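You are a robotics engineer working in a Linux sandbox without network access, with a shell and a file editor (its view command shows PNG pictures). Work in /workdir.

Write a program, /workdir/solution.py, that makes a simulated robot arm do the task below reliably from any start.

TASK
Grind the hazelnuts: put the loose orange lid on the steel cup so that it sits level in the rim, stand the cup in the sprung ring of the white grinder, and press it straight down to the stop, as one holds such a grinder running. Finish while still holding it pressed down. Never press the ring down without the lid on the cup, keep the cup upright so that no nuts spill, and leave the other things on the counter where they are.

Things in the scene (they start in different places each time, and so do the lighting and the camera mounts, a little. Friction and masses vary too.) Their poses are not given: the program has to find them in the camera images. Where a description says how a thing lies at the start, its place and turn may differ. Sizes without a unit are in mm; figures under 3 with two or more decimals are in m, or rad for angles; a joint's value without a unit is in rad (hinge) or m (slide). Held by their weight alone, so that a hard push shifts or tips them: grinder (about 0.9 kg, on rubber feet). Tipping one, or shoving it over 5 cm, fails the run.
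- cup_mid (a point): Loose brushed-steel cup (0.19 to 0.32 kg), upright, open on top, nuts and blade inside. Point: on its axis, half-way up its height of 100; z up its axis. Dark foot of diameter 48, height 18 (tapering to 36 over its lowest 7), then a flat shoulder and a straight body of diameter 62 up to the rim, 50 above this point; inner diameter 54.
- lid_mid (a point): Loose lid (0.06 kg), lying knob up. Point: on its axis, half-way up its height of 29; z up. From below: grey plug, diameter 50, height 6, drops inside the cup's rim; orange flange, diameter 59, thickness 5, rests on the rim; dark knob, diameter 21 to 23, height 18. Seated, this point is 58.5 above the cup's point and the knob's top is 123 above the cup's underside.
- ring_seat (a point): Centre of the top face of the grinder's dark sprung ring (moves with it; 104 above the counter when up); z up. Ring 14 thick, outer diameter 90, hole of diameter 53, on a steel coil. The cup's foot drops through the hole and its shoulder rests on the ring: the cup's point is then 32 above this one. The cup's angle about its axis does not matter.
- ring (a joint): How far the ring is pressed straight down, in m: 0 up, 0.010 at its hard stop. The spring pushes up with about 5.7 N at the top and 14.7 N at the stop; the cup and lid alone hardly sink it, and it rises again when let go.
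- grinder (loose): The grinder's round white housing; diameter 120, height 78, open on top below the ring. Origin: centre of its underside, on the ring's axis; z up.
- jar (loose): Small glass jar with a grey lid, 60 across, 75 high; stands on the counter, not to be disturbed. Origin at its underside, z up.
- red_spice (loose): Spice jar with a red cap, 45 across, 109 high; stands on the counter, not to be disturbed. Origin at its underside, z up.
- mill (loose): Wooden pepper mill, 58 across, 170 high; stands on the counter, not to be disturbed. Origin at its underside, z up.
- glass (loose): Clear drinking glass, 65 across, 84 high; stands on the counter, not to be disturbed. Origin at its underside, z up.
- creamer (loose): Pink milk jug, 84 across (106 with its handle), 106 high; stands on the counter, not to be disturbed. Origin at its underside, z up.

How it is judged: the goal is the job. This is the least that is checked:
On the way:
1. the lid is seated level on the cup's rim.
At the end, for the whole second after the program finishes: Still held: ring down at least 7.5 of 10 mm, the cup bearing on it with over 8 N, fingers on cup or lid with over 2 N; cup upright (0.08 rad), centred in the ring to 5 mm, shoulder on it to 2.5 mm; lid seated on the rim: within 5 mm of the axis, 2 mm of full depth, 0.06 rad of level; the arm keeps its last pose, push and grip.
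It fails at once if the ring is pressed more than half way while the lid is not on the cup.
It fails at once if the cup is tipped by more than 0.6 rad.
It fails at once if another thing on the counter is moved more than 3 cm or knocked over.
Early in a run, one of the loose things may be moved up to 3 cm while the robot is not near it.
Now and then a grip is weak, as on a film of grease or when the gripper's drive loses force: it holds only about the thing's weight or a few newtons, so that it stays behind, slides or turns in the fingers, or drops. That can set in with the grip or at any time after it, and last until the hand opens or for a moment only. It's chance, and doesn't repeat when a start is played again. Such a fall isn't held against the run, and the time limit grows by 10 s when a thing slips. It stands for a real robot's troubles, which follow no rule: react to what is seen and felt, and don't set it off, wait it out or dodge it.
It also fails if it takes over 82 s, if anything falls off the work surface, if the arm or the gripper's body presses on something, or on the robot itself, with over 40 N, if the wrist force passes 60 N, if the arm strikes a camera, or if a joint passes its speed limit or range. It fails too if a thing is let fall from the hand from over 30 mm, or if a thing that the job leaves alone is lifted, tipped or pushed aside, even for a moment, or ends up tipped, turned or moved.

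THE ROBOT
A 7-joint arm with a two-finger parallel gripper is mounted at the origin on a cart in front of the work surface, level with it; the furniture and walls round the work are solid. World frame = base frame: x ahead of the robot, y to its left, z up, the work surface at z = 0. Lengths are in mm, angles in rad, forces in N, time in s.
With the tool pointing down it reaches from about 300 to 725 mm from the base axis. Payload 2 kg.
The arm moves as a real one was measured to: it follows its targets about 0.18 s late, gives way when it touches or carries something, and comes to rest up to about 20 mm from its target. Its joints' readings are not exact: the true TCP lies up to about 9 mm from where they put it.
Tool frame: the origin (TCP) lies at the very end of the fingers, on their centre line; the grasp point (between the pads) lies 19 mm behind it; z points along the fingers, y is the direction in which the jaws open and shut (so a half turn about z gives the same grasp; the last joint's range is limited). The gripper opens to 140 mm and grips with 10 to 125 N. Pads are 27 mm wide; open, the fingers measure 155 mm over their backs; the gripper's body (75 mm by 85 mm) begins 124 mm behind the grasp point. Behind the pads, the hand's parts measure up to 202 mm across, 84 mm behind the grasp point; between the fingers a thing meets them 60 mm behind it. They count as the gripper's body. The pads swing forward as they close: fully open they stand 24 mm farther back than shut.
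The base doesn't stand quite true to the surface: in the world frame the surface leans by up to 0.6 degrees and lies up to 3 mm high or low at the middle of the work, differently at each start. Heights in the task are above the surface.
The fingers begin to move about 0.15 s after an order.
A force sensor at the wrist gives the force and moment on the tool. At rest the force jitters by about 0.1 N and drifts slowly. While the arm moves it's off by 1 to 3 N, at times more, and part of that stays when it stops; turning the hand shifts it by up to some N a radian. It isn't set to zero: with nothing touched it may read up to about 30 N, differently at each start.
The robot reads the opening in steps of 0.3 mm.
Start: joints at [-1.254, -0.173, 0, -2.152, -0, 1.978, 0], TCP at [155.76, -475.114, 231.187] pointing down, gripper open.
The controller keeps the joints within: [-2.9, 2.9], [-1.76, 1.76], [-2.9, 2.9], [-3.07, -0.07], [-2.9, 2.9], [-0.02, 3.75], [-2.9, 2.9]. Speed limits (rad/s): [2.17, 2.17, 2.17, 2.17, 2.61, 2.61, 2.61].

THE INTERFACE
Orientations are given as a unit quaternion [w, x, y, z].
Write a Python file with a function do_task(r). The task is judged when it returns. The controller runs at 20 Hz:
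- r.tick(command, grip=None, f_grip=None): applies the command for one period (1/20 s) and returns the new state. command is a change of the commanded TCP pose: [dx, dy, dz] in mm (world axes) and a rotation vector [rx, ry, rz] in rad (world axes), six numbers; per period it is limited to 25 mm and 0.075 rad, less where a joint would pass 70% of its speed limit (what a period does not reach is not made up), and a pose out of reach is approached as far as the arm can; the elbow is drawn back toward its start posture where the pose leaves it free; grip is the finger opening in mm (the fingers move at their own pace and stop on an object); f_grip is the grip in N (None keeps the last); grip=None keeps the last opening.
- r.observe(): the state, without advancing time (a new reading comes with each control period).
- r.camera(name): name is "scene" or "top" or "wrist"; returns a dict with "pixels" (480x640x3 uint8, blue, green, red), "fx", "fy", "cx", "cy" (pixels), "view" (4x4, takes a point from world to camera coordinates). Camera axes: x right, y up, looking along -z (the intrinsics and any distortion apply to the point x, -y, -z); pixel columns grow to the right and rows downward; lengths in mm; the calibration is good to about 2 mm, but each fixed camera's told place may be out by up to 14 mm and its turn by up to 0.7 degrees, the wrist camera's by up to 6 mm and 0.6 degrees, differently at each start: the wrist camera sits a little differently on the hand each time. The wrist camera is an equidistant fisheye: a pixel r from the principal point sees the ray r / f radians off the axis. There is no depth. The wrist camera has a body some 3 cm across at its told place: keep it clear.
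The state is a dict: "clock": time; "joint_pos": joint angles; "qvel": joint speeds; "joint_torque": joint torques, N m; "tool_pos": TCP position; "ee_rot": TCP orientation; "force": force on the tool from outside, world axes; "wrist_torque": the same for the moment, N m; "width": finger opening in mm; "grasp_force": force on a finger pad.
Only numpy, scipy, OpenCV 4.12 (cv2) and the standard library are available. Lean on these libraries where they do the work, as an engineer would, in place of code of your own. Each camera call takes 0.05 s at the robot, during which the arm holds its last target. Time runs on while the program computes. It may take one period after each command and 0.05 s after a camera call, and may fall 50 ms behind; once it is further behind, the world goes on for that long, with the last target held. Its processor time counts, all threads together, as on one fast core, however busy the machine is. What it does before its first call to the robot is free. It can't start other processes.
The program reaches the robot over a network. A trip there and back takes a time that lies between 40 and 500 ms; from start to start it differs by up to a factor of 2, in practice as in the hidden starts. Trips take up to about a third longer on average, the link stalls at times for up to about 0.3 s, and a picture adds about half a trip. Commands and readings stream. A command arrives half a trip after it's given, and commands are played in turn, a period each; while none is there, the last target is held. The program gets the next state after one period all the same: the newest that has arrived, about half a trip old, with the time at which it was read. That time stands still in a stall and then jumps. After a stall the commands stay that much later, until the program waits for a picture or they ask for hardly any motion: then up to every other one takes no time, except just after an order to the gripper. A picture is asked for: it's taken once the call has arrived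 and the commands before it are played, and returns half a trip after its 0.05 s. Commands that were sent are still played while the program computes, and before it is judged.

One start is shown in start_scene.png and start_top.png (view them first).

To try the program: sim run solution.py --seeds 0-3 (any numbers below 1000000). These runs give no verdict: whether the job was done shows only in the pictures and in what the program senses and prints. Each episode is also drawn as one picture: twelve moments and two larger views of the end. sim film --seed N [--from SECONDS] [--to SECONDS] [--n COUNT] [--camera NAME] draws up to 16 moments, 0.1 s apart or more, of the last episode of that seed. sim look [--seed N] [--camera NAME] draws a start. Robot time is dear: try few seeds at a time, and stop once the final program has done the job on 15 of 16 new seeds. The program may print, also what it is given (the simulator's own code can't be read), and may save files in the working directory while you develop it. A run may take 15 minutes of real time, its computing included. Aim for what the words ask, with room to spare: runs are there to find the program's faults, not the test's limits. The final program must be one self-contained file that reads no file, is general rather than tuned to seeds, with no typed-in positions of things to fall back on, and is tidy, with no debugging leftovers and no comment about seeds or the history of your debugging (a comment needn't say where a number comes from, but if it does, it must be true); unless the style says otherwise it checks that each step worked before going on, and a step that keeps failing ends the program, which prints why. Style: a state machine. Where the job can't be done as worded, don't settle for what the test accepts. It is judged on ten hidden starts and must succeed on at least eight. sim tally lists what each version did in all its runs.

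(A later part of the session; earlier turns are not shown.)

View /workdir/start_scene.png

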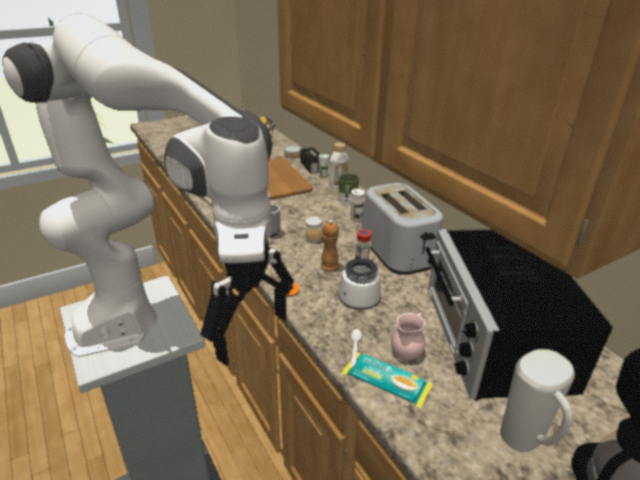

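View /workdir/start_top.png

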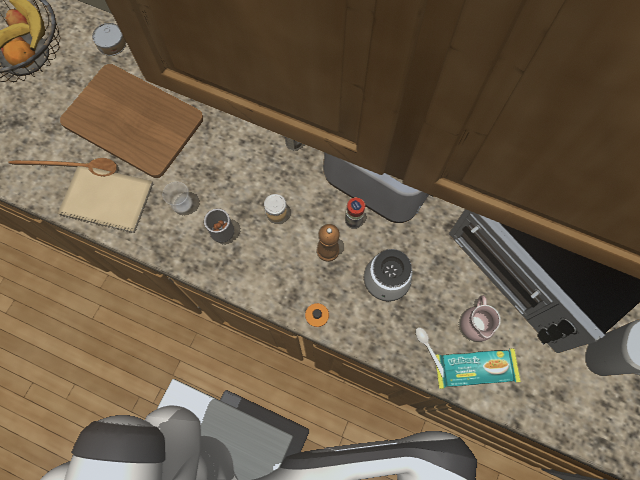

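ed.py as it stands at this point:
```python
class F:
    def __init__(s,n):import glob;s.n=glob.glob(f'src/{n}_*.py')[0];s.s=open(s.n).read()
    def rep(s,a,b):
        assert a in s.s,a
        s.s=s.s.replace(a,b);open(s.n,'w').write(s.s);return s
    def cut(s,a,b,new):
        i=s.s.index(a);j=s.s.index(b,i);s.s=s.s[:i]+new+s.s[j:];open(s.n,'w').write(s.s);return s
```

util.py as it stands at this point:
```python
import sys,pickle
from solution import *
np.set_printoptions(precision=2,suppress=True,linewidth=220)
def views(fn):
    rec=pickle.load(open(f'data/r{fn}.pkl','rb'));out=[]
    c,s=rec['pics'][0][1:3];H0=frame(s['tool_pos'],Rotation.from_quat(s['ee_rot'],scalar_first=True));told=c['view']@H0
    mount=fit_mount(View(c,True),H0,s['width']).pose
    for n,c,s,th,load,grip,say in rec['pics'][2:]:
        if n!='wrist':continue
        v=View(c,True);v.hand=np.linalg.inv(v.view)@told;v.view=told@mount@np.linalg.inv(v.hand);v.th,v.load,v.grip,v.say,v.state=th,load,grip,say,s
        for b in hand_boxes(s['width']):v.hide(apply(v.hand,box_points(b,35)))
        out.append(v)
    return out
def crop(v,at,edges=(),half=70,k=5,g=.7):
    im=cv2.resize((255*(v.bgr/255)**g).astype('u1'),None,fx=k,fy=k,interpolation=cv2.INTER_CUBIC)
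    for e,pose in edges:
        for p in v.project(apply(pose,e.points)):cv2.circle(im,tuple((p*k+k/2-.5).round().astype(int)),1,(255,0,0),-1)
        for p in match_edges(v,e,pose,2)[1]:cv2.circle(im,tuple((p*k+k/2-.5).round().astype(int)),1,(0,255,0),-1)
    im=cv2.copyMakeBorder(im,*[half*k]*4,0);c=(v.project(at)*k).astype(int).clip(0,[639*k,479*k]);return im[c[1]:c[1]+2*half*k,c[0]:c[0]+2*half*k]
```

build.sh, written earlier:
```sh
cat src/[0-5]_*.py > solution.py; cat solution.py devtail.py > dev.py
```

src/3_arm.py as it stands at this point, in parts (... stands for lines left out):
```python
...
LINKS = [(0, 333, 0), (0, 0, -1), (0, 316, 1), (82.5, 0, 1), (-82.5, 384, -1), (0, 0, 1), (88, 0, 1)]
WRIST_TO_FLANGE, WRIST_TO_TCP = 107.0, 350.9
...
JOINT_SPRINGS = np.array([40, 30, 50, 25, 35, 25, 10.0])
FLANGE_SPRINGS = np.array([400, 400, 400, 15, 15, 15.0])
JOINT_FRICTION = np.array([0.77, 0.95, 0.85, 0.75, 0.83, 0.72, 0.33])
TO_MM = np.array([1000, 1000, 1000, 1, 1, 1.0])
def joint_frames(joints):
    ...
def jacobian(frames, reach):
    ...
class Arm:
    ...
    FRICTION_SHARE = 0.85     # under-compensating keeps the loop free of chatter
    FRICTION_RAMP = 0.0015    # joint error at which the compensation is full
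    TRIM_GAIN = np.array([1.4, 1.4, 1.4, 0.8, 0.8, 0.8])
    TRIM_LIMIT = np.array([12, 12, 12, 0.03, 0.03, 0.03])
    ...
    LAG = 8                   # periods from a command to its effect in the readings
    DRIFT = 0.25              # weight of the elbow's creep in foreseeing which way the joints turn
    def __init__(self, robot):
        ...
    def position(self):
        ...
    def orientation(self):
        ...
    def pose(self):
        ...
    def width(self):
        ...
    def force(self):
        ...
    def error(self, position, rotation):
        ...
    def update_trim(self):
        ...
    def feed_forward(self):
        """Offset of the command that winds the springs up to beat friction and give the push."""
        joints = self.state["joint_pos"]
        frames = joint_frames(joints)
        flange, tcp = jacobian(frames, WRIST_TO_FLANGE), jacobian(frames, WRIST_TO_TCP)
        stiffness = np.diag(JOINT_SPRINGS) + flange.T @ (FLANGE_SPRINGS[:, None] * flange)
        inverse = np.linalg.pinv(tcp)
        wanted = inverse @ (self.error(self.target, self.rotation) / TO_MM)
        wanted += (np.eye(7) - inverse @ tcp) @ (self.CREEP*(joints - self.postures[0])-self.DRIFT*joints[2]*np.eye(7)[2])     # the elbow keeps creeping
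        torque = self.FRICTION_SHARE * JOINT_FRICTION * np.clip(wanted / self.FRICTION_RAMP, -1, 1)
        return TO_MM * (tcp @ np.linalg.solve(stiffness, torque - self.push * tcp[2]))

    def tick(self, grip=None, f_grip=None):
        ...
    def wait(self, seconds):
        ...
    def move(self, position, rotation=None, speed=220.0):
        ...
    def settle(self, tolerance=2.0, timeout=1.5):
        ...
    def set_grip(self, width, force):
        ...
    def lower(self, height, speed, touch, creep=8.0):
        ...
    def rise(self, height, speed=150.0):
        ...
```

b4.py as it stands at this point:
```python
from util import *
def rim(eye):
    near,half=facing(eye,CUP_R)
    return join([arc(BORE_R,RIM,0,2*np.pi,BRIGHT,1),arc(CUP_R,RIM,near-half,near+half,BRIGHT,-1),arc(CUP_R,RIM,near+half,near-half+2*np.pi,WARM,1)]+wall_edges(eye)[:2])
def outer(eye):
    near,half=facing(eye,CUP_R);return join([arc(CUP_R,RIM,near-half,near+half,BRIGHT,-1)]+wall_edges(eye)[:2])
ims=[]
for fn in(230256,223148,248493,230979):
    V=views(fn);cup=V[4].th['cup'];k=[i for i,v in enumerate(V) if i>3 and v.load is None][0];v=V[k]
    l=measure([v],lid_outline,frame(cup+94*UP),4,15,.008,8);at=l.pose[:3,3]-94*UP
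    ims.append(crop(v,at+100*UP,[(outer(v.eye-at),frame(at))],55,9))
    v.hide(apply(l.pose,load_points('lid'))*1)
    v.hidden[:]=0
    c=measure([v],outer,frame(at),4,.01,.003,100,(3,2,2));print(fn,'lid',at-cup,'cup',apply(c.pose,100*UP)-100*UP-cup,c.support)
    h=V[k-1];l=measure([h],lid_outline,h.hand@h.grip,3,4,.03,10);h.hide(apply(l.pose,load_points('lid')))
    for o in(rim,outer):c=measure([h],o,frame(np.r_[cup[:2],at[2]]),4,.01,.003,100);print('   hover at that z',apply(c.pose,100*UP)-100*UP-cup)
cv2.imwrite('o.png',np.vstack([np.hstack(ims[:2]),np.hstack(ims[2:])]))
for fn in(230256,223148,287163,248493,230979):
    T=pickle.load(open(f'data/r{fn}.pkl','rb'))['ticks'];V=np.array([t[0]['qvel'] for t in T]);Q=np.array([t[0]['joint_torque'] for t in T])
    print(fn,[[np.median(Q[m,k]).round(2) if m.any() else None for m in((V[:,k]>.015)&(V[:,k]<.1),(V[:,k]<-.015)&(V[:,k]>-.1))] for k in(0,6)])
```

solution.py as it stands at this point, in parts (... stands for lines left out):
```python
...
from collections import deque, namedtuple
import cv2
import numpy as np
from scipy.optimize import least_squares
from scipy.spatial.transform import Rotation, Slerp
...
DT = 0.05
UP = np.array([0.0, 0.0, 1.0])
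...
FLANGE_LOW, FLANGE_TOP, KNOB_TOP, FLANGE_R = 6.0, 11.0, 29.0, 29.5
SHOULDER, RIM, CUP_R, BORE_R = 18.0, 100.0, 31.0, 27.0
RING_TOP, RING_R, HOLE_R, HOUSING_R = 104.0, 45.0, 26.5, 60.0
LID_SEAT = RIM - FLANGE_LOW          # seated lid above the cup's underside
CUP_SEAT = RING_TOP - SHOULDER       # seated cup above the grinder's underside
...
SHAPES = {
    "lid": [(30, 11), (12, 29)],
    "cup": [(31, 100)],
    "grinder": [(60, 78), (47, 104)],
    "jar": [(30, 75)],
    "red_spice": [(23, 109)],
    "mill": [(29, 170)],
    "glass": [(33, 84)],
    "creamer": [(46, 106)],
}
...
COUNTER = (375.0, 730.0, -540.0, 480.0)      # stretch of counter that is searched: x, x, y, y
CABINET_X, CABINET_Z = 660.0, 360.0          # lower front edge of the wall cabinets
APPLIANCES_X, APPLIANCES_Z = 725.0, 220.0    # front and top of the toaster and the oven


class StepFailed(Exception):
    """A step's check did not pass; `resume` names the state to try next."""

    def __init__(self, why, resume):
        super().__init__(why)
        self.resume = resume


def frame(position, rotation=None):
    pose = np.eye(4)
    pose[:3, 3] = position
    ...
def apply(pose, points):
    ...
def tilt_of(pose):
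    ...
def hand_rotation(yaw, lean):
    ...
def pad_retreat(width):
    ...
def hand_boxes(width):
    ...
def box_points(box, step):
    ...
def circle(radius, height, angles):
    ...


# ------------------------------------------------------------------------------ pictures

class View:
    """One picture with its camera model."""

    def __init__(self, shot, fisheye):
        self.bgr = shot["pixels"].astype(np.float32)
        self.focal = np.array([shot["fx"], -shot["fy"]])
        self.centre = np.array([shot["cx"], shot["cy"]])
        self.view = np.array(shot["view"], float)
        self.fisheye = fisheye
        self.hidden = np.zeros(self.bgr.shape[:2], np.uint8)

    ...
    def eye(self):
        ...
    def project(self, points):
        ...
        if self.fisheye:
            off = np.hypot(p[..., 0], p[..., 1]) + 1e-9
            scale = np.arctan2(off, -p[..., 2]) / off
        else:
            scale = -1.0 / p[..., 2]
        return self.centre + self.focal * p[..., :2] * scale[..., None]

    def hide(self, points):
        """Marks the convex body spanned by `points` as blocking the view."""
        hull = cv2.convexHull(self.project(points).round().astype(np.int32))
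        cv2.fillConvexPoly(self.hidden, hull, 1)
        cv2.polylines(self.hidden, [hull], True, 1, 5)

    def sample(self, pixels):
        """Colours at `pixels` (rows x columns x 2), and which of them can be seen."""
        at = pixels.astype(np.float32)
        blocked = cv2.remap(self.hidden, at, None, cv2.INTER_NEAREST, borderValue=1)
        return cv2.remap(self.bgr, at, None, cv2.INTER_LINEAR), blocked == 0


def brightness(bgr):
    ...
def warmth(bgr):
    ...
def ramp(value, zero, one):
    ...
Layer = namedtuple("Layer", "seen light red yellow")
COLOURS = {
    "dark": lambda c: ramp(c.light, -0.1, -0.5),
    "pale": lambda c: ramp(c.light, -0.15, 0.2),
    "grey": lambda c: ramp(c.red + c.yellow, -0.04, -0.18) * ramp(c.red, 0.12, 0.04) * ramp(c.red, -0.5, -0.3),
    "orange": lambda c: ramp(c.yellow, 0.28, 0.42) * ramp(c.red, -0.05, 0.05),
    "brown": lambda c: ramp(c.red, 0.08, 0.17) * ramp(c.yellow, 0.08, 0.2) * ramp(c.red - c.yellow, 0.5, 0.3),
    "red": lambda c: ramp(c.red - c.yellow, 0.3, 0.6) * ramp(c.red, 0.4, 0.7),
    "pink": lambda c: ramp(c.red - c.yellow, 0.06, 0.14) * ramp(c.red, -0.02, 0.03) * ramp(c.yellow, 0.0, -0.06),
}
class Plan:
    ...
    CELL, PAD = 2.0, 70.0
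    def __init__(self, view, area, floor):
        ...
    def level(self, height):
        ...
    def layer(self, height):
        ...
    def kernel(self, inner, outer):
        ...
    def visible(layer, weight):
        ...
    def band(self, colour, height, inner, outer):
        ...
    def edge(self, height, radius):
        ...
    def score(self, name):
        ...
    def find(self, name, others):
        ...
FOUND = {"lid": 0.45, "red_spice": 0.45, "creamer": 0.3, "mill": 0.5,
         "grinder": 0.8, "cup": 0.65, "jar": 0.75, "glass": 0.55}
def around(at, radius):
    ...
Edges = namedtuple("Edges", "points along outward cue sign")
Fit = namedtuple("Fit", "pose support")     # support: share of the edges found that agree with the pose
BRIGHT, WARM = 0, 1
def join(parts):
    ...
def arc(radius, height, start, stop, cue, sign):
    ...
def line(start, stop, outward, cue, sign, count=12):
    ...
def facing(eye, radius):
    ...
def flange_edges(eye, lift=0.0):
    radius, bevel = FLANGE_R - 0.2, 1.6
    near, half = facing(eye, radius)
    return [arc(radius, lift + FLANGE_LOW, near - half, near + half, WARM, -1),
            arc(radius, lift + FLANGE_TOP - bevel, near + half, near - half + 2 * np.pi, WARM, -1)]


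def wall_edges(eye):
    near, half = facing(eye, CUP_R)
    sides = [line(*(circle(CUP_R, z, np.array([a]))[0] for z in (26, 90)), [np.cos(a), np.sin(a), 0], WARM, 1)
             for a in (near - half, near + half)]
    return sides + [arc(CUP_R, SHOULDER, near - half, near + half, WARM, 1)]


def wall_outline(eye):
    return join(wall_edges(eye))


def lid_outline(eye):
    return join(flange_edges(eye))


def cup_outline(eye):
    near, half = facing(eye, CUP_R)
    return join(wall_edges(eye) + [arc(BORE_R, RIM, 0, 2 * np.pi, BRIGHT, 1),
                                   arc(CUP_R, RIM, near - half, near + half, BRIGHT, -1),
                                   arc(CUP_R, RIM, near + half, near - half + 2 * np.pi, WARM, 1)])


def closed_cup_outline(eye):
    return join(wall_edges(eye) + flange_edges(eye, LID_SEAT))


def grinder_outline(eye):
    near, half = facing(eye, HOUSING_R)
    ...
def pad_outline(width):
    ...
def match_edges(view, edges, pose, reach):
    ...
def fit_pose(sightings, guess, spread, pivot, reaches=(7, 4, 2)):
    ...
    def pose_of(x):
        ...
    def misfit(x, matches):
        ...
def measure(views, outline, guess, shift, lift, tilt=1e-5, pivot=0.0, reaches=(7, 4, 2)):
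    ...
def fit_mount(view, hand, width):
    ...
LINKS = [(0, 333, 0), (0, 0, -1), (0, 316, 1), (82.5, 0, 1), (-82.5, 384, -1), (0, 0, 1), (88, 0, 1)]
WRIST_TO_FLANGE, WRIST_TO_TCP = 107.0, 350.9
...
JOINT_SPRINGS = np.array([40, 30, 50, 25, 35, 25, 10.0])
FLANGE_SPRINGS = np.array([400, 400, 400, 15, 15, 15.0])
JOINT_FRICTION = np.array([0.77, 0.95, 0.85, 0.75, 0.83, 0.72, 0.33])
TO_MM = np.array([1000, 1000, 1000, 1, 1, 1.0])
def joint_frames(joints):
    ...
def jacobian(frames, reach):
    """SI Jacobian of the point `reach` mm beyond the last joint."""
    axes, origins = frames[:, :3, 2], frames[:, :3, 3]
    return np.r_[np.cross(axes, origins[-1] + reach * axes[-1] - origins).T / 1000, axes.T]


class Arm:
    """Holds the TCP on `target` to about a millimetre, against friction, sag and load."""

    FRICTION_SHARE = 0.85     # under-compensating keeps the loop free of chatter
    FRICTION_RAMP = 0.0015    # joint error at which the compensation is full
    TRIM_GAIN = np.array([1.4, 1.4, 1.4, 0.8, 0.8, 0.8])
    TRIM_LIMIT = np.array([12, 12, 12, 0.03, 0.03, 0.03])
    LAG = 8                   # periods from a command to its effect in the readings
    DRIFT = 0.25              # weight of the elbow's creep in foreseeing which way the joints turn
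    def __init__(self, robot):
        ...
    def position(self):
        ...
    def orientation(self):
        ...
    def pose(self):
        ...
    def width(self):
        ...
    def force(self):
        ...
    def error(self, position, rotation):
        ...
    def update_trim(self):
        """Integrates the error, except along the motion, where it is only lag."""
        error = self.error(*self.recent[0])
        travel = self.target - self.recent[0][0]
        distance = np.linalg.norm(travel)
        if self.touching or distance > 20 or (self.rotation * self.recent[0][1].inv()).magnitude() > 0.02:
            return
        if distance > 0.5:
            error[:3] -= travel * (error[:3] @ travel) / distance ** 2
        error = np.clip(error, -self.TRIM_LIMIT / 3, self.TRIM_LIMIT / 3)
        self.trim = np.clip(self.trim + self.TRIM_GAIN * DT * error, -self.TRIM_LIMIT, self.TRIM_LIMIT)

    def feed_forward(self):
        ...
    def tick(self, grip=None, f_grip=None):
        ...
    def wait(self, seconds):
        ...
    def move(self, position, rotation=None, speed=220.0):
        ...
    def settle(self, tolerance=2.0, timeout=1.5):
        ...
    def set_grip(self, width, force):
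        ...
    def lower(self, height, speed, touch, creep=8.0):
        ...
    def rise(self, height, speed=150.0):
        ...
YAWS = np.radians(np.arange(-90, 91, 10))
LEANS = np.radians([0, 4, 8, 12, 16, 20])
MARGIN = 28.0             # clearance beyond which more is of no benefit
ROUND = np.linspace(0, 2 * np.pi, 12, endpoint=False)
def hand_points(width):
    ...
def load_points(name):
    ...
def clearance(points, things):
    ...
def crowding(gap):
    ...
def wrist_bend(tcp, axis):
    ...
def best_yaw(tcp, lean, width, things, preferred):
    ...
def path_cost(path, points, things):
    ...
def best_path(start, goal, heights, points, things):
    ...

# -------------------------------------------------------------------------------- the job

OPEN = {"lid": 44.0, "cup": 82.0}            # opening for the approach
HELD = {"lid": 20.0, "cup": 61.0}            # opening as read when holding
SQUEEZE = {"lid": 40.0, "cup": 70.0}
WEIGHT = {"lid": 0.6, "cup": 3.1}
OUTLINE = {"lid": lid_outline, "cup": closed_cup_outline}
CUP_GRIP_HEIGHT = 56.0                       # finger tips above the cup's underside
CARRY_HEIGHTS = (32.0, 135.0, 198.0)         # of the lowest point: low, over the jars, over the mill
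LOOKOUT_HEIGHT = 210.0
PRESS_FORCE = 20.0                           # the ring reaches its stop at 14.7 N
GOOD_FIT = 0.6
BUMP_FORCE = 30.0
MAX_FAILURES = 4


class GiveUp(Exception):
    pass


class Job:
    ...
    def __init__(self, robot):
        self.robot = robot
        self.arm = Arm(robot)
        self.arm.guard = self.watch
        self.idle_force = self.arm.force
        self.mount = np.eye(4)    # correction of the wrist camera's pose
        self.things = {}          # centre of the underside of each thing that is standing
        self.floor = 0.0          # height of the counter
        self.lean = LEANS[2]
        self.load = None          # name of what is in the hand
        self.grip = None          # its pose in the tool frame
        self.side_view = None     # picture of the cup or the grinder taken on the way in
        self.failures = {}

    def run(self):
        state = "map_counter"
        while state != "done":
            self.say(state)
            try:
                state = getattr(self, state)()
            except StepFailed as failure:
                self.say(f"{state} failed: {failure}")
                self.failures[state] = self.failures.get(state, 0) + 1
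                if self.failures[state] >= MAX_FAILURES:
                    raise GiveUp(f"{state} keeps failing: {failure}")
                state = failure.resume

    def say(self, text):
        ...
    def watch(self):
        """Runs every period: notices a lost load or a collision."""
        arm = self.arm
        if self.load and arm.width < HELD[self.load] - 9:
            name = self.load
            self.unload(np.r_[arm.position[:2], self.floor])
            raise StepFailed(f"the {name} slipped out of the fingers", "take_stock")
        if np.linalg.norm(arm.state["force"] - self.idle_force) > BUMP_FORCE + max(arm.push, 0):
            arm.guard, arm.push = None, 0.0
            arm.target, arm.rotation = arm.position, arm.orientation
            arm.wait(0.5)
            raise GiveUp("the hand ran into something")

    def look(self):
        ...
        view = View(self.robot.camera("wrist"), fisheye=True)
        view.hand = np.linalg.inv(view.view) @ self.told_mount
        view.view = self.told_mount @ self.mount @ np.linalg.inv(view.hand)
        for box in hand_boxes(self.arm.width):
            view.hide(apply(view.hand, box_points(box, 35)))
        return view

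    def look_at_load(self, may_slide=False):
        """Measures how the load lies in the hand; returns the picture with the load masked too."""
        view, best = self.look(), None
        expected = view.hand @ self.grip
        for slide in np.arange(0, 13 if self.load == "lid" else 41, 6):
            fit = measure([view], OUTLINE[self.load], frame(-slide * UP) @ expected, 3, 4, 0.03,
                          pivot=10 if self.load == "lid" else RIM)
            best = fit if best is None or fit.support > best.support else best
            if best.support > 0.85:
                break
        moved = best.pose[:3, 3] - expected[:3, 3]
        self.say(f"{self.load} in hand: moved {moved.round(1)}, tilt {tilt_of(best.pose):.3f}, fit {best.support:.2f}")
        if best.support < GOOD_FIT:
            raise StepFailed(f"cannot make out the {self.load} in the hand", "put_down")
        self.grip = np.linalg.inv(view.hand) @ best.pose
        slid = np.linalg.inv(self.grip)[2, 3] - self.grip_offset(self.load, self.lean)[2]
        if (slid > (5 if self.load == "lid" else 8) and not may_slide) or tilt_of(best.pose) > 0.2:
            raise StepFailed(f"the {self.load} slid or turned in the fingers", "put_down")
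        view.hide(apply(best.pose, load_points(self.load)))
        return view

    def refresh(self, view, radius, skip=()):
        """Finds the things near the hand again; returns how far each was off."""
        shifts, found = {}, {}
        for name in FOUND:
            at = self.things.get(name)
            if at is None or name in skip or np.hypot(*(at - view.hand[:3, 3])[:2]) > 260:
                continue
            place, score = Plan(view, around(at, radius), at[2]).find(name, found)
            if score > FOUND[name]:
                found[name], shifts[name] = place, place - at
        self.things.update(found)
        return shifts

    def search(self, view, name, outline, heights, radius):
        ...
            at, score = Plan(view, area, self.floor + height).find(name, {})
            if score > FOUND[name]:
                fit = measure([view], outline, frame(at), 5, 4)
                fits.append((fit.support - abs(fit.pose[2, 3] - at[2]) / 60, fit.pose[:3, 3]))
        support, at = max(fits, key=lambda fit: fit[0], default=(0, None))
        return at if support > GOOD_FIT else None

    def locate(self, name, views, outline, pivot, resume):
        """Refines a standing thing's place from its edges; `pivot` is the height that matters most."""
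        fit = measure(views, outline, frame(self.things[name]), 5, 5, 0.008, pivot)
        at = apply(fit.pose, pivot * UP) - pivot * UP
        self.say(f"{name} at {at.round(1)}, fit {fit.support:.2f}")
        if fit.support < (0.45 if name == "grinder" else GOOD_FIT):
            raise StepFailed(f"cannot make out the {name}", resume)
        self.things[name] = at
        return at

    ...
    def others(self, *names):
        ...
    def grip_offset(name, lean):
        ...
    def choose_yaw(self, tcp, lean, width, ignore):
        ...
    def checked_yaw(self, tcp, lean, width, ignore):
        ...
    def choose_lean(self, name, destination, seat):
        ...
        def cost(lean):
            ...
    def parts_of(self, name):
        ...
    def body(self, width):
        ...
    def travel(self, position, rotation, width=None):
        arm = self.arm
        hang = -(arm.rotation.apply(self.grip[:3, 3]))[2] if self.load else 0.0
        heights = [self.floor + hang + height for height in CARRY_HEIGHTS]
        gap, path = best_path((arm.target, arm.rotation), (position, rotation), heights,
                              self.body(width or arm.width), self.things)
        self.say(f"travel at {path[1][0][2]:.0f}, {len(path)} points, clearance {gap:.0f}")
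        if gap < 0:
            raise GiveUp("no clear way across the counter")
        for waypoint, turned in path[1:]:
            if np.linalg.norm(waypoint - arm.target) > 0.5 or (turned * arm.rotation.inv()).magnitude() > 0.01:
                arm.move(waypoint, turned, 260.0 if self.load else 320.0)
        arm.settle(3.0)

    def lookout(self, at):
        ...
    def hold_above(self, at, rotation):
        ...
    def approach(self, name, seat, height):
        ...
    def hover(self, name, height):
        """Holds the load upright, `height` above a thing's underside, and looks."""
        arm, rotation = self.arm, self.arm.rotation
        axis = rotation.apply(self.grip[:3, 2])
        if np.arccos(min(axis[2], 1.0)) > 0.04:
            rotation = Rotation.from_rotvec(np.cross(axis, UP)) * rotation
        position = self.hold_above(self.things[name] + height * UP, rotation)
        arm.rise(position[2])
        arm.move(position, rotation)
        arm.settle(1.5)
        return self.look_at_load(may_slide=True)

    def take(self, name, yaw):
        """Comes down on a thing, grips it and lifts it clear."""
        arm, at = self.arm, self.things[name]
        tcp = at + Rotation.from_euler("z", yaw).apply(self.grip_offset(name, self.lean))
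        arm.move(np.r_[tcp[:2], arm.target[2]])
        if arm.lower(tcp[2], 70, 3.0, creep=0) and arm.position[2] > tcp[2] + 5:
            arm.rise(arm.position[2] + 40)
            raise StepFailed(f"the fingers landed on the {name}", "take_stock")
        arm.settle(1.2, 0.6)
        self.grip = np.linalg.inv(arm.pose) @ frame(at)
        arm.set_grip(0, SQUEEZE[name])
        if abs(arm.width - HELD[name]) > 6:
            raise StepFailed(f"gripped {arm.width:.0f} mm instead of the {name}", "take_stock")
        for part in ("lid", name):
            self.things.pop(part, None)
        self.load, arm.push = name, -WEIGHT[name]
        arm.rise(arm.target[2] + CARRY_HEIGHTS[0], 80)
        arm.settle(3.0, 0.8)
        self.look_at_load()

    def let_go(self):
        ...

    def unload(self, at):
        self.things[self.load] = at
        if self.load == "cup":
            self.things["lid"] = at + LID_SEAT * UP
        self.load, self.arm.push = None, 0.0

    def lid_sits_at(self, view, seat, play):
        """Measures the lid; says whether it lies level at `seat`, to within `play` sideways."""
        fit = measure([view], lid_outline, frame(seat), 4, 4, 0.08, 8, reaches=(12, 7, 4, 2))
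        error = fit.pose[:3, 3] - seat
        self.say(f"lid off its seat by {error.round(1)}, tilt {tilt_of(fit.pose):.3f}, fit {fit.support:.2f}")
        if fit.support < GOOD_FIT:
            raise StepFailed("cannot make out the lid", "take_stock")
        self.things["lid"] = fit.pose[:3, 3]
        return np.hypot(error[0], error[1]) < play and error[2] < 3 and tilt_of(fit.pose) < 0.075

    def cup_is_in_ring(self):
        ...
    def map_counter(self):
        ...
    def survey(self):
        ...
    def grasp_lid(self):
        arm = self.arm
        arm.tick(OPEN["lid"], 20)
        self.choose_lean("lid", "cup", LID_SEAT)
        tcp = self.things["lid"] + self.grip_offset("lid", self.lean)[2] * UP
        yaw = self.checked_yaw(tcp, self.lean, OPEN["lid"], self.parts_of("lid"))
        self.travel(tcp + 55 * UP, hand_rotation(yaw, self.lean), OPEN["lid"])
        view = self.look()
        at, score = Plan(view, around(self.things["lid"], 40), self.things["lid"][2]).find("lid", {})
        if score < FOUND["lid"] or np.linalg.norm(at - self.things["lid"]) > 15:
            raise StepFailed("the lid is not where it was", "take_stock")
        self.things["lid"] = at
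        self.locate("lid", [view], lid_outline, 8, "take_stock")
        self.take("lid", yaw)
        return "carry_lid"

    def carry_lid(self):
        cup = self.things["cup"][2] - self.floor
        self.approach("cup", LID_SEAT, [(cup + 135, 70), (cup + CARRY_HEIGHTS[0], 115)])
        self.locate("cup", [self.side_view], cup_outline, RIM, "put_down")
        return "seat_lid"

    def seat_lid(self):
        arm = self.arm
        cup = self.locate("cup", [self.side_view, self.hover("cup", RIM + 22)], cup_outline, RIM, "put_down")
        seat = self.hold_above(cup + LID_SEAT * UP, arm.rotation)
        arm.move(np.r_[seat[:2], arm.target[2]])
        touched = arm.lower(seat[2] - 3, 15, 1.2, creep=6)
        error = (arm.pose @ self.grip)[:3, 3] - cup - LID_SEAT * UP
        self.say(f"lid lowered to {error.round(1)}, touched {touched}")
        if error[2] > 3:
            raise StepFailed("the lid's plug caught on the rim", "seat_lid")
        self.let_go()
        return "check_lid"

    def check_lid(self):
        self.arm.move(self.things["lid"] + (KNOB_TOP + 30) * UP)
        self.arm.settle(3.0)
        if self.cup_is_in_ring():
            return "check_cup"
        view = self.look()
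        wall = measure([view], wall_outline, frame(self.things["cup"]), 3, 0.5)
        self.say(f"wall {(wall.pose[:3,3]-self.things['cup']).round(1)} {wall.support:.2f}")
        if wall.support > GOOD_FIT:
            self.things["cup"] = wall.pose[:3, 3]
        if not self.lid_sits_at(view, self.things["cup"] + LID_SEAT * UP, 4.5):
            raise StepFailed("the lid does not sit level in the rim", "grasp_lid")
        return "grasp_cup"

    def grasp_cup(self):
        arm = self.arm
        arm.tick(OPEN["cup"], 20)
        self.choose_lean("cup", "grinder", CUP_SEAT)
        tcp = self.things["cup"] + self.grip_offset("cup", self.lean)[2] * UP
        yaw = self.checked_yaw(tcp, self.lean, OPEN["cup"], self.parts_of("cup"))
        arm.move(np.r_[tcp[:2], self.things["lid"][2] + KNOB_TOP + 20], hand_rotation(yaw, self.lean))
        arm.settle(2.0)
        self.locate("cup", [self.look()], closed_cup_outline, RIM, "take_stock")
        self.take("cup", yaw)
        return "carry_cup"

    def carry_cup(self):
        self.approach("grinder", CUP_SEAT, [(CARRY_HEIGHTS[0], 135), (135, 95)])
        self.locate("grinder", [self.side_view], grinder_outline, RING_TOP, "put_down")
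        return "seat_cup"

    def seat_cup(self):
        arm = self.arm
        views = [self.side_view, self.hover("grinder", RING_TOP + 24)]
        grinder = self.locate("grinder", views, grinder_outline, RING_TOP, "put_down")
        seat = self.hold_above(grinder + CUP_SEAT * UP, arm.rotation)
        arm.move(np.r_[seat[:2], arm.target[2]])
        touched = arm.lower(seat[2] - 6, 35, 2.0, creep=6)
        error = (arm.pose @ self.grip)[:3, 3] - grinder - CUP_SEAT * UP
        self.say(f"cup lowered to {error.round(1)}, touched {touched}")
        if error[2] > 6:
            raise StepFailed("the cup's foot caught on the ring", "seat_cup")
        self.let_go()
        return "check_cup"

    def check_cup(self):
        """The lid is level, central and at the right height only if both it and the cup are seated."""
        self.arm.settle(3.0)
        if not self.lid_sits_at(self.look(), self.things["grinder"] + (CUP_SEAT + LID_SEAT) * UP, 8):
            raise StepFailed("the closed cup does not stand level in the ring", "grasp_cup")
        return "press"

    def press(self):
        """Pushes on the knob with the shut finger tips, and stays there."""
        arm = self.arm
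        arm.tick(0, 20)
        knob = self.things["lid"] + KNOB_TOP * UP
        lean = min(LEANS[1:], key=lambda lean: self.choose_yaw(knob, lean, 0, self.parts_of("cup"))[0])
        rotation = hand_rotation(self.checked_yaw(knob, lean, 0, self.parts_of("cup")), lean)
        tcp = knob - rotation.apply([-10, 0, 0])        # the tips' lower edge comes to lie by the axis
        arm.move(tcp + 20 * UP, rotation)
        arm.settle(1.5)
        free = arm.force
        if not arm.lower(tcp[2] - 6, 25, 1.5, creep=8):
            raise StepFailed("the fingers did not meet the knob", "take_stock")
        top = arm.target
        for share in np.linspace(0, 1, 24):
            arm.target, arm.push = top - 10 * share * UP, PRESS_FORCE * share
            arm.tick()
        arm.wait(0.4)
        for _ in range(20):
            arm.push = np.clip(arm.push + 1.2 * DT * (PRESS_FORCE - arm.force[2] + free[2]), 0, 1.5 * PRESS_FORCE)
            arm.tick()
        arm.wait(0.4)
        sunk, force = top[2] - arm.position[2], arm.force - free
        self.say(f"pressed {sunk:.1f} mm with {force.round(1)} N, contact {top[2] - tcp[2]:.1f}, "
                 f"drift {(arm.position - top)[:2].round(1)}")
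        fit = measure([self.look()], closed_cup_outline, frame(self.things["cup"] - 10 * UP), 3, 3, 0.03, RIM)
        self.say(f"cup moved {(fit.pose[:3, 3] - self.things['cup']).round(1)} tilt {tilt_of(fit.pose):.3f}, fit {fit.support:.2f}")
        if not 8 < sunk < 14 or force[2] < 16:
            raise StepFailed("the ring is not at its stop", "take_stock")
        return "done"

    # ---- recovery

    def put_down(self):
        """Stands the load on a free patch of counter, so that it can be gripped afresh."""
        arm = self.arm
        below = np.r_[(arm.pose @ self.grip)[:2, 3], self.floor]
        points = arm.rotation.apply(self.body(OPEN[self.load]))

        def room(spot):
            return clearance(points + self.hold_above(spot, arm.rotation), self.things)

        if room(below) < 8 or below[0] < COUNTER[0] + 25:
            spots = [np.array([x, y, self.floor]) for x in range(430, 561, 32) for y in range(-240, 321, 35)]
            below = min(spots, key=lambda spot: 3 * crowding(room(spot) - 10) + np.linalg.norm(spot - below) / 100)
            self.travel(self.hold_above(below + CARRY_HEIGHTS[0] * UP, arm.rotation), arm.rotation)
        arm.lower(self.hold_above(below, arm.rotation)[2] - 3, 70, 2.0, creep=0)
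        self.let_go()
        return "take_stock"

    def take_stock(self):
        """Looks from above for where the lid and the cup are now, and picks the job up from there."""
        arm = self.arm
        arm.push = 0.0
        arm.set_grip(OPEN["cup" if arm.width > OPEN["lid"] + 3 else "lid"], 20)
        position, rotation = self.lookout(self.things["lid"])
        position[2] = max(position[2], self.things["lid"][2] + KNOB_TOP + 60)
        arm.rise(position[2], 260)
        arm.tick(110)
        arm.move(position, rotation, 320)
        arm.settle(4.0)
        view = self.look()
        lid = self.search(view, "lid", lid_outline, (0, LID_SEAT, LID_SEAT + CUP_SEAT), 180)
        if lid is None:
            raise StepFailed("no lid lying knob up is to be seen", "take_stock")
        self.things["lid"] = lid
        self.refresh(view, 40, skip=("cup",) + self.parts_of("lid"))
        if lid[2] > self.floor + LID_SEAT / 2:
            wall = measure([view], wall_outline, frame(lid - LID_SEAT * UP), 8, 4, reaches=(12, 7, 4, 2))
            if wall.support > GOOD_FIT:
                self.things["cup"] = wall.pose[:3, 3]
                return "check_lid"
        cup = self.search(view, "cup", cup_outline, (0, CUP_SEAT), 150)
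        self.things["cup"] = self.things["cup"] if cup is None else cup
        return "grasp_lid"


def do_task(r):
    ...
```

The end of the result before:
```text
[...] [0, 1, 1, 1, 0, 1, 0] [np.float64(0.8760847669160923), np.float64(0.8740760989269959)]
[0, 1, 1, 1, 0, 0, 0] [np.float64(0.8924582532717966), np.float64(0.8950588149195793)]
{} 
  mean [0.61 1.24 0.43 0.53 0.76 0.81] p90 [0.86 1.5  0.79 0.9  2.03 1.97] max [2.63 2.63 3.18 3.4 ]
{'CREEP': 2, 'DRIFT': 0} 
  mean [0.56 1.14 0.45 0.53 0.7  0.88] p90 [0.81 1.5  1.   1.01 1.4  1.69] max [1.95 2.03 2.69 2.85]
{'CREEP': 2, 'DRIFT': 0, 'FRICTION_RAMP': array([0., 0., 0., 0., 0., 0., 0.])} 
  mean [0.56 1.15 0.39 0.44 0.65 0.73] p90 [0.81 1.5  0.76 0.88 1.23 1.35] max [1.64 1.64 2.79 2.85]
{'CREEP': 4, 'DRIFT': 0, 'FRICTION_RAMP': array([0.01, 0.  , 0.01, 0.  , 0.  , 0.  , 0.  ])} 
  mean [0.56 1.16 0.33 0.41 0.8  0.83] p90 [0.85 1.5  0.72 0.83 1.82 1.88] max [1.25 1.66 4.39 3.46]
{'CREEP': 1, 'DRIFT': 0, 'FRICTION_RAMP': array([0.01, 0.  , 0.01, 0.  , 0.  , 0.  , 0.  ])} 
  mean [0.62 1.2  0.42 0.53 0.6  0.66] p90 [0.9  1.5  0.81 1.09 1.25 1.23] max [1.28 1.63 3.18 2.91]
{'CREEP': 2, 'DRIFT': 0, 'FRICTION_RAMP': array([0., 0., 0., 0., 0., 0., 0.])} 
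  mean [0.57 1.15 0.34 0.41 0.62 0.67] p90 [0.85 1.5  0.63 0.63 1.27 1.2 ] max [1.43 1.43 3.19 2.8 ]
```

```bash
cd /workdir; python3 - <<'E'
from ed import F
a=F(3)
a.rep("(self.CREEP*(joints - self.postures[0])-self.DRIFT*joints[2]*np.eye(7)[2])","(2 * (joints - self.postures[0]))").rep("    CREEP=0\n","    FAST=20;HOLD=0;QUIET=0\n")
a.cut("    DRIFT =","\n\n    def __init__","")
a.rep("FRICTION_RAMP = 0.0015","FRICTION_RAMP = np.array([4, 1.5, 4, 1.5, 3, 1.5, 3]) / 1000 ")
a.rep('''        if self.touching or distance > 20 or (self.rotation * self.recent[0][1].inv()).magnitude() > 0.02:
            return
''','''        self.QUIET+=1
        if self.touching or distance > self.FAST or (self.rotation * self.recent[0][1].inv()).magnitude() > 0.02:
            self.QUIET=0
        if self.QUIET<=self.HOLD: return
''')
E
OMP_NUM_THREADS=1 python3 tservo.py "[{'FAST':10},{'FAST':10,'HOLD':4},{'FAST':10,'FRICTION_SHARE':.95},{'FAST':10,'TRIM_GAIN':A([1.8,1.8,1.4,.8,.8,.8])},{'FAST':10,'TRIM_GAIN':A([1.4,1.4,1.4,1.3,1.3,1.3])},{'FAST':10,'TRIM_GAIN':A([1.4,1.4,1.4,.3,.3,.3])},{'FAST':10,'FRICTION_RAMP':A([4,.8,4,.8,3,.8,3])/1000}]"
```

```text
{'FAST': 10} 
  mean [0.57 1.16 0.33 0.39 0.63 0.67] p90 [0.85 1.5  0.54 0.64 1.28 1.29] max [1.34 1.34 3.12 2.7 ]
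{'FAST': 10, 'HOLD': 4} 
  mean [0.6  1.14 0.36 0.42 0.66 0.7 ] p90 [0.91 1.5  0.66 0.81 1.26 1.31] max [1.29 1.23 3.18 2.82]
{'FAST': 10, 'FRICTION_SHARE': 0.95} 
  mean [0.57 1.09 0.36 0.47 0.72 0.79] p90 [0.86 1.5  0.59 0.92 1.59 1.48] max [1.51 1.66 3.08 3.08]
{'FAST': 10, 'TRIM_GAIN': array([1.8, 1.8, 1.4, 0.8, 0.8, 0.8])} 
  mean [0.62 1.19 0.56 0.58 0.64 0.73] p90 [1.   1.5  1.02 1.08 1.27 1.42] max [1.16 1.43 3.02 2.42]
{'FAST': 10, 'TRIM_GAIN': array([1.4, 1.4, 1.4, 1.3, 1.3, 1.3])} 
  mean [0.58 1.12 0.36 0.45 0.73 0.75] p90 [0.86 1.5  0.8  0.89 1.72 1.73] max [1.29 1.29 3.5  2.75]
{'FAST': 10, 'TRIM_GAIN': array([1.4, 1.4, 1.4, 0.3, 0.3, 0.3])} 
  mean [0.58 1.19 0.37 0.41 0.62 0.72] p90 [0.85 1.5  0.69 0.64 1.54 1.49] max [2.04 1.16 2.89 2.51]
{'FAST': 10, 'FRICTION_RAMP': array([0., 0., 0., 0., 0., 0., 0.])} 
  mean [0.57 1.14 0.32 0.39 0.63 0.66] p90 [0.85 1.5  0.55 0.67 1.3  1.31] max [1.37 1.37 3.13 2.72]
```

```bash
cd /workdir; python3 - <<'E'
from ed import F
a=F(3)
a.rep("    FAST=20;HOLD=0;QUIET=0\n","").cut("        self.QUIET+=1","        if distance > 0.5",'''        if self.touching or distance > 10 or (self.rotation * self.recent[0][1].inv()).magnitude() > 0.02:
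            return
''')
F(2).rep("FLANGE_R - 0.2, 1.6","FLANGE_R - 0.45, 1.6").rep("arc(CUP_R, SHOULDER, near","arc(CUP_R, SHOULDER + 2, near").cut("def cup_outline","def closed_cup",'''def rim_outline(eye):
    near, half = facing(eye, CUP_R)
    return join(wall_edges(eye)[:2] + [arc(BORE_R, RIM, 0, 2 * np.pi, BRIGHT, 1),
                                       arc(CUP_R, RIM, near - half, near + half, BRIGHT, -1),
                                       arc(CUP_R, RIM, near + half, near - half + 2 * np.pi, WARM, 1)])


''')
j=F(5)
j.rep("[(cup + 135, 70), (cup + CARRY_HEIGHTS[0], 115)]","[(cup + 135, 100), (cup + 135, 70)]")
j.rep('''        cup = self.locate("cup", [self.side_view, self.hover("cup", RIM + 22)], cup_outline, RIM, "put_down")''','''        cup = self.locate("cup", self.hover("cup", RIM + 25), rim_outline, RIM, "put_down", lift=0.01)''')
j.rep('self.locate("cup", [self.side_view], cup_outline','self.locate("cup", self.side_view, rim_outline').rep('"cup", cup_outline, (0','"cup", rim_outline, (0')
j.cut('        views = [self.side_view, self.hover("grinder"','        seat = ','''        view = self.hover("grinder", RING_TOP + 24)
        grinder = self.locate("grinder", view, grinder_outline, RING_TOP, "put_down", lift=0.01)
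''')
j.rep('[self.side_view], grinder','self.side_view, grinder').rep('"lid", [view], lid_outline, 8','"lid", view, lid_outline, 8').rep('"cup", [self.look()], closed','"cup", self.look(), closed')
j.rep("def locate(self, name, views, outline, pivot, resume):","def locate(self, name, view, outline, pivot, resume, lift=5.0):").rep("measure(views, outline, frame(self.things[name]), 5, 5,","measure([view], outline, frame(self.things[name]), 5, lift,")
E
sh build.sh; python3 - <<'E'
s=open('dev.py').read()
s=s.replace('''        seat = self.hold_above(cup + LID_SEAT * UP, arm.rotation)
''','''        seat = self.hold_above(cup + LID_SEAT * UP, arm.rotation)+[1,0,0]
''').replace('''        self.let_go()
        return "check_lid"''','''        def outer(eye):
            near,half=facing(eye,CUP_R);return join([arc(CUP_R,RIM,near-half,near+half,BRIGHT,-1)]+wall_edges(eye)[:2])
        arm.rise(seat[2]+1.5);c=arm.target.copy()
        for d in([4,0],[-4,0],[0,0],[0,4],[0,-4]):
            arm.move(c+np.r_[d,0]);arm.settle(.8,1.5)
            if not any(d):continue
            v=self.look();l=measure([v],lid_outline,v.hand@self.grip,3,4,.03,10).pose[:3,3];k=measure([v],outer,frame(np.r_[l[:2],cup[2]]),4,.01,.03,100,(5,3,2))
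            k=apply(k.pose,100*UP);self.say(f"{d} hand {(arm.position-seat).round(1)} lid {(l-cup-94*UP).round(1)} rim {(k-cup-100*UP).round(1)} diff {(l-k)[:2].round(1)}")
        raise GiveUp("end of experiment")''')
open('exp.py','w').write(s)
E
sim run exp.py --seeds 6,20
```

```text
seed 6: ran (31.25 s, 0.47 s of it while the program computed)
  peaks (forces smoothed over 0.04 s; joint_speed as a share of its limit): {'wrist_N': 3.65, 'joint_speed': 0.39}
  printed:
      0.0 s  map_counter
      0.0 s  survey
      5.4 s  shifts {'lid': [-6.0, -14.0], 'glass': [14.0, -4.0]}
      5.4 s  grasp_lid
      6.0 s  yaw 50, lean 8, clearance 29
      6.0 s  travel at 79, 4 points, clearance 25
      8.8 s  lid at [492.3 307.3   6.3], fit 1.00
     13.2 s  lid in hand: moved [ 0.3 -0.9  0.7], tilt 0.014, fit 1.00
     13.2 s  carry_lid
     13.2 s  yaw -10, lean 8, clearance 54
     13.2 s  travel at 56, 4 points, clearance 28
     16.5 s  lid in hand: moved [ 0.1 -0.1  0.1], tilt 0.012, fit 1.00
     16.5 s  cup at [462.9 -28.9   6.1], fit 0.99
     16.5 s  seat_lid
     19.1 s  lid in hand: moved [ 0.3 -0.1 -0.1], tilt 0.024, fit 1.00
     19.1 s  cup at [463.9 -29.5   6.1], fit 0.93
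     22.6 s  lid lowered to [ 1.5 -0.1  0.1], touched True
     23.5 s  [4, 0] hand [ 3.7 -0.1  1.1] lid [ 5.  -0.   0.4] rim [ 2.9  0.2 -0. ] diff [ 2.2 -0.3]
     25.6 s  [-4, 0] hand [-3.5  0.   2. ] lid [-2.7 -0.1  0.6] rim [-2.4  0.  -0. ] diff [-0.4 -0.1]
     28.4 s  [0, 4] hand [0.2 4.  1.4] lid [1.4 4.  0.5] rim [ 0.2  2.8 -0. ] diff [1.2 1.1]
     29.6 s  [0, -4] hand [-0.3 -4.5  1.4] lid [ 0.7 -4.5  0.9] rim [-0.3 -3.1 -0. ] diff [ 1.  -1.3]
     29.6 s  giving up: end of experiment
    data/r287163.pkl
seed 20: ran (31.74 s, 0.63 s of it while the program computed)
  peaks (forces smoothed over 0.04 s; joint_speed as a share of its limit): {'wrist_N': 3.39, 'joint_speed': 0.55}
  printed:
      0.0 s  map_counter
      0.0 s  survey
      4.9 s  shifts {'lid': [10.0, 6.0], 'grinder': [-2.0, 8.0], 'glass': [14.0, 2.0]}
      4.9 s  grasp_lid
      5.4 s  yaw -30, lean 16, clearance 76
      5.4 s  travel at 79, 4 points, clearance 42
      7.4 s  lid at [445.9 187.6   4.2], fit 1.00
     11.1 s  lid in hand: moved [-1.  -0.7 -1.8], tilt 0.003, fit 1.00
     11.1 s  carry_lid
     11.1 s  yaw 0, lean 16, clearance 27
     11.1 s  travel at 160, 4 points, clearance 24
     16.7 s  lid in hand: moved [ 0.4  0.2 -0.7], tilt 0.010, fit 1.00
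     16.7 s  cup at [ 578.4 -332.5    7.3], fit 0.99
     16.7 s  seat_lid
     18.4 s  lid in hand: moved [ 0.1  0.1 -0. ], tilt 0.016, fit 1.00
     18.4 s  cup at [ 577.9 -332.2    7.3], fit 0.96
     21.9 s  lid lowered to [ 1.5 -0.2 -0.1], touched False
     22.8 s  [4, 0] hand [3.5 0.2 0.8] lid [4.4 0.2 0.7] rim [1.6 0.1 0. ] diff [2.8 0.1]
     24.7 s  [-4, 0] hand [-3.5  0.   1.6] lid [-2.3  0.3  1.2] rim [-2.8  0.1  0. ] diff [0.4 0.2]
     28.1 s  [0, 4] hand [0.3 3.  0.9] lid [1.2 3.2 0.7] rim [-0.3  1.5  0. ] diff [1.6 1.7]
     30.1 s  [0, -4] hand [ 0.5 -3.   1.4] lid [ 1.5 -3.2  1.6] rim [ 0.1 -2.2 -0. ] diff [ 1.4 -1. ]
     30.1 s  giving up: end of experiment
    data/r248493.pkl
seed 6 drawn, picture: /workdir/pics/film_11_6.png
seed 20 drawn, picture: /workdir/pics/film_11_20.png
2 run
```

```bash
cd /workdir; python3 - <<'E'
from ed import F
F(1).cut("    def hide(self","    def sample",'''    def hide(self, points, hidden=True):
        """Marks the convex body spanned by `points` as blocking the view, or as being in plain sight."""
        hull = cv2.convexHull(self.project(points).round().astype(np.int32))
        cv2.fillConvexPoly(self.hidden, hull, int(hidden))
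        cv2.polylines(self.hidden, [hull], True, int(hidden), 5)

''')
F(2).rep('''def closed_cup_outline''','''def cup_top_outline(eye):
    return join(flange_edges(eye, LID_SEAT))


def closed_cup_outline''')
j=F(5)
j.rep('OUTLINE = {"lid": lid_outline, "cup": closed_cup_outline}\n','')
j.cut("    def look_at_load","    def refresh",'''    def look_at_load(self, over_seat=False):
        """Measures how the load lies in the hand; returns the picture with the load masked too."""
        view, name, best = self.look(), self.load, None
        expected = view.hand @ self.grip
        if name == "lid":
            outline, tilt, pivot, longest = lid_outline, 0.03, FLANGE_TOP, 12
        else:
            # The lid is in front of the fingers.  The cup's grey wall does not show against the ring.
            view.hide(apply(expected, circle(CUP_R + 3, RIM + 3, ROUND)), hidden=False)
            outline, tilt = (cup_top_outline, 0.002) if over_seat else (closed_cup_outline, 0.03)
            pivot, longest = RIM, 42
        for slide in range(0, longest + 1, 6):
            fit = measure([view], outline, frame(-slide * UP) @ expected, 3, 4, tilt, pivot)
            best = fit if best is None or fit.support > best.support else best
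            if best.support > 0.9:
                break
        moved = best.pose[:3, 3] - expected[:3, 3]
        self.say(f"{name} in hand: moved {moved.round(1)}, tilt {tilt_of(best.pose):.3f}, fit {best.support:.2f}")
        if best.support < GOOD_FIT:
            raise StepFailed(f"cannot make out the {name} in the hand", "put_down")
        self.grip = np.linalg.inv(view.hand) @ best.pose
        slid = np.linalg.inv(self.grip)[2, 3] - self.grip_offset(name, self.lean)[2]
        if (slid > MAX_SLIDE[name] and not over_seat) or tilt_of(best.pose) > 0.2:
            raise StepFailed(f"the {name} slid or turned in the fingers", "put_down")
        view.hide(apply(best.pose, load_points(name)))
        return view

''')
j.rep("may_slide=True","over_seat=True").rep('CUP_GRIP_HEIGHT =','MAX_SLIDE = {"lid": 5.0, "cup": 9.0}          # in the fingers, before it is gripped afresh\nCUP_GRIP_HEIGHT =')
j.rep("MAX_FAILURES = 4",'''MAX_FAILURES = 5
# Seen at a slant, the lid seems to stand farther off than the rim does; feeling for the bore's
# walls gave this many mm per unit tangent of the viewing angle.
SLANT_BIAS = 1.8
LID_RETRY_SHIFTS = [(0, 0), (0, 0), (0.9, 0), (-0.9, 0.4), (0, -0.9)]     # of the aim, after each catch''')
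j.cut("    def seat_lid","    def check_lid",'''    def seat_lid(self):
        arm, view = self.arm, self.hover("cup", RIM + 25)
        cup = self.locate("cup", view, rim_outline, RIM, "put_down", lift=0.01)
        ray = cup + RIM * UP - view.eye
        shift = LID_RETRY_SHIFTS[self.failures.get("seat_lid", 0)]
        aim = np.r_[SLANT_BIAS * ray[:2] / -ray[2], LID_SEAT] + arm.rotation.apply([*shift, 0]) * [1, 1, 0]
        above = self.lower_load(cup + aim, 3, 15, 1.2)
        if above > 3:
            self.things["cup"] = cup + np.clip(above - FLANGE_LOW, -2, 2) * UP      # the rim has been felt
            raise StepFailed("the lid's plug caught on the rim", "seat_lid")
        self.let_go()
        return "check_lid"

''')
j.cut('''        seat = self.hold_above(grinder''','''        self.let_go()
        return "check_cup"''','''        if self.lower_load(grinder + CUP_SEAT * UP, 10, 35, 3.0) > 6:
            raise StepFailed("the cup's foot caught on the ring", "seat_cup")
''')
j.rep("    def take(self","""    def lower_load(self, seat, beyond, speed, touch):
        \"\"\"Lowers the load towards `seat` until it touches; returns how far above the seat it stopped.\"\"\"
        arm, tcp = self.arm, self.hold_above(seat, self.arm.rotation)
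        arm.move(np.r_[tcp[:2], arm.target[2]])
        touched = arm.lower(tcp[2] - beyond, speed, touch, creep=beyond + 3)
        error = (arm.pose @ self.grip)[:3, 3] - seat
        self.say(f"{self.load} lowered to {error.round(1)}, touched {touched}")
        return error[2]

    def take(self""")
j.rep("def lid_sits_at(self, view, seat, play):","def lid_sits_at(self, view, seat, play, height):").rep("to within `play` sideways","to within `play` and `height`").rep("error[2] < 3 and","error[2] < height and").rep("* UP, 4.5)","* UP, 4.5, 2.5)").rep("LID_SEAT) * UP, 8)","LID_SEAT) * UP, 8, 5)")
j.cut('''        fit = measure([self.look()], closed_cup_outline''','''        return "done"''','''        if not 8 < sunk < 14 or force[2] < 16:
            raise StepFailed("the ring is not at its stop", "take_stock")
        if not self.lid_sits_at(self.look(), self.things["lid"] - 10 * UP, 5, 4):
            raise StepFailed("the cup tilted under the push", "take_stock")
''')
# weight guard
j.rep("        self.failures = {}\n","        self.laden_force = None   # vertical force reading while the cup is being carried\n        self.failures = {}\n")
j.rep("        if np.linalg.norm(arm.state","""        if self.laden_force is not None and arm.force[2] - self.laden_force > 0.6 * WEIGHT["cup"]:
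            raise StepFailed("the cup's weight has left the hand", "check_grip")
        if np.linalg.norm(arm.state""")
j.rep("""                self.say(f"{state} failed""","""                self.laden_force = None
                self.say(f"{state} failed""")
j.rep('''        for waypoint, turned in path[1:]:''','''        self.laden_force = arm.force[2] if self.load == "cup" else None
        for waypoint, turned in path[1:]:''').rep('''        arm.settle(3.0)

    def lookout''','''        self.laden_force = None
        arm.settle(3.0)

    def lookout''')
j.rep('''    def put_down(self):''','''    def check_grip(self):
        self.arm.settle(3.0)
        self.look_at_load()
        return "carry_cup"

    def put_down(self):''')
E
sh build.sh; sed -i 's/cup_outline/rim_outline/' tcal.py; cat > b7.py <<'E'
from util import *
for fn in sys.argv[1:]:
    V=views(fn);print(fn)
    for n in('red_spice','creamer','mill','jar','glass','grinder'):
        o=''
        for i,v in enumerate(V):
            if v.load:v.hide(apply(v.hand@v.grip,load_points(v.load)))
            at=V[-1].th[n]
            if np.hypot(*(at-v.hand[:3,3])[:2])>260:continue
            p,s=Plan(v,around(at,50),at[2]).find(n,{});o+=f' {i}:({p[0]-at[0]:.0f},{p[1]-at[1]:.0f}){s:.2f}'+('*' if s>FOUND[n] else '')
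        if o:print('  ',n,o)
E
python3 b7.py 230256 223148 230979 287163 248493
```

```text
230256
   red_spice  0:(-50,-50)0.00 1:(-50,-50)0.00 2:(-50,-50)0.00 4:(2,4)0.68* 5:(0,2)0.70* 6:(0,2)0.67* 7:(-18,-14)0.44 8:(-50,-50)0.00
   creamer  3:(-16,6)0.60* 4:(-10,6)0.66* 5:(-2,-4)0.72* 6:(-6,2)0.78* 7:(-12,18)0.68*
   mill  3:(0,0)0.68* 4:(-18,-6)0.60* 5:(-12,-4)0.64* 6:(-2,2)0.65* 7:(0,8)0.61*
   jar  0:(0,0)0.75 1:(-50,48)0.17 2:(-46,48)0.16 8:(-6,10)0.00 9:(-44,-44)0.17 10:(-2,42)0.18 11:(0,0)1.06*
   glass  9:(4,6)0.86* 10:(4,4)0.98* 11:(2,4)0.91*
   grinder  0:(2,-4)1.21* 1:(0,0)1.12* 2:(-4,-4)0.99* 8:(0,0)0.95* 9:(-2,0)1.32* 10:(0,-2)0.83* 11:(-4,0)0.84*
223148
   red_spice  4:(-20,-14)0.62* 5:(-18,-12)0.59* 6:(-50,-50)0.00 7:(-50,-50)0.00 8:(-50,-50)0.00
   creamer  3:(0,0)0.84* 4:(-2,-2)0.80* 5:(-2,0)0.86* 6:(-4,6)0.50* 7:(2,6)0.30*
   mill  3:(0,0)0.66* 4:(-14,0)0.52* 5:(-14,4)0.50 6:(-50,-50)0.56* 7:(-50,-50)0.00 8:(-8,-12)0.21
   jar  8:(18,-8)0.00 9:(-36,28)0.00 10:(-4,0)1.05* 11:(-50,26)0.11
   glass  0:(0,0)0.87* 1:(-16,6)0.44 2:(32,-48)0.09
   grinder  0:(-2,-2)1.13* 1:(-6,2)0.57 2:(-6,2)0.46 8:(0,0)1.16* 9:(0,0)1.30* 10:(0,0)0.98* 11:(-2,-2)0.92*
230979
   red_spice  0:(-50,-50)0.00 1:(-50,-50)0.00 2:(-50,-50)0.00 8:(-50,-50)0.00 9:(-50,-50)0.00 10:(-50,-50)0.00 11:(-50,-50)0.00
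   mill  0:(-16,4)0.38 1:(-38,8)0.12 2:(36,26)0.00 9:(-50,-50)0.00 10:(-6,50)0.00 11:(-44,50)0.00
   jar  0:(-4,-2)0.30 1:(-50,-4)0.10 2:(-50,-2)0.00 3:(-50,-50)0.00 4:(-50,-50)0.00 5:(-50,-50)0.00 6:(-50,-50)0.00 7:(-50,-50)0.00 8:(-46,50)0.04
   glass  4:(2,0)0.73* 5:(2,2)0.80* 6:(2,0)0.70* 7:(6,10)0.51
   grinder  0:(2,-0)1.05* 1:(0,2)0.94* 2:(0,2)0.93* 3:(0,-0)0.93* 4:(-2,-2)0.83* 5:(-2,-2)0.82* 6:(-2,-2)0.83* 7:(-2,-0)0.85* 8:(0,-0)1.01* 9:(0,-0)0.76 10:(-38,14)0.67 11:(-32,4)0.67
287163
   red_spice  4:(-50,-50)0.00 5:(-50,-50)0.00 6:(-50,-50)0.00 7:(-50,-50)0.00 8:(-50,-50)0.00
   mill  4:(-50,-50)0.00 5:(0,-44)0.00 6:(-50,-16)0.00 7:(-34,-16)0.00 8:(-50,-50)0.00
   jar  0:(-50,-50)0.03 3:(40,50)0.00
   glass  0:(0,0)0.95* 1:(36,-48)0.58* 2:(-50,-40)0.37
   grinder  3:(0,0)1.23* 4:(2,0)1.24* 5:(2,0)1.24* 6:(2,0)1.21* 7:(2,0)1.22* 8:(2,0)1.23*
248493
   red_spice  3:(0,0)0.62* 4:(-10,-10)0.84* 5:(-18,-18)0.44 6:(-20,-20)0.21 7:(-20,-20)0.34 8:(-18,-20)0.39
   creamer  3:(12,0)0.75* 4:(6,-6)0.72* 5:(10,-8)0.69* 6:(12,-8)0.68* 7:(12,-8)0.66* 8:(10,-6)0.69*
   mill  3:(0,0)0.72* 4:(-20,-4)0.50 5:(44,32)0.42 6:(36,26)0.42 7:(40,30)0.43 8:(44,32)0.42
   jar  0:(12,0)0.00 1:(-50,-50)0.00 2:(-50,-50)0.00
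   glass  0:(0,0)0.87* 1:(-4,4)0.83* 2:(-6,6)0.75*
   grinder  0:(0,0)1.09* 1:(-50,-42)0.04 2:(-18,40)0.02
```

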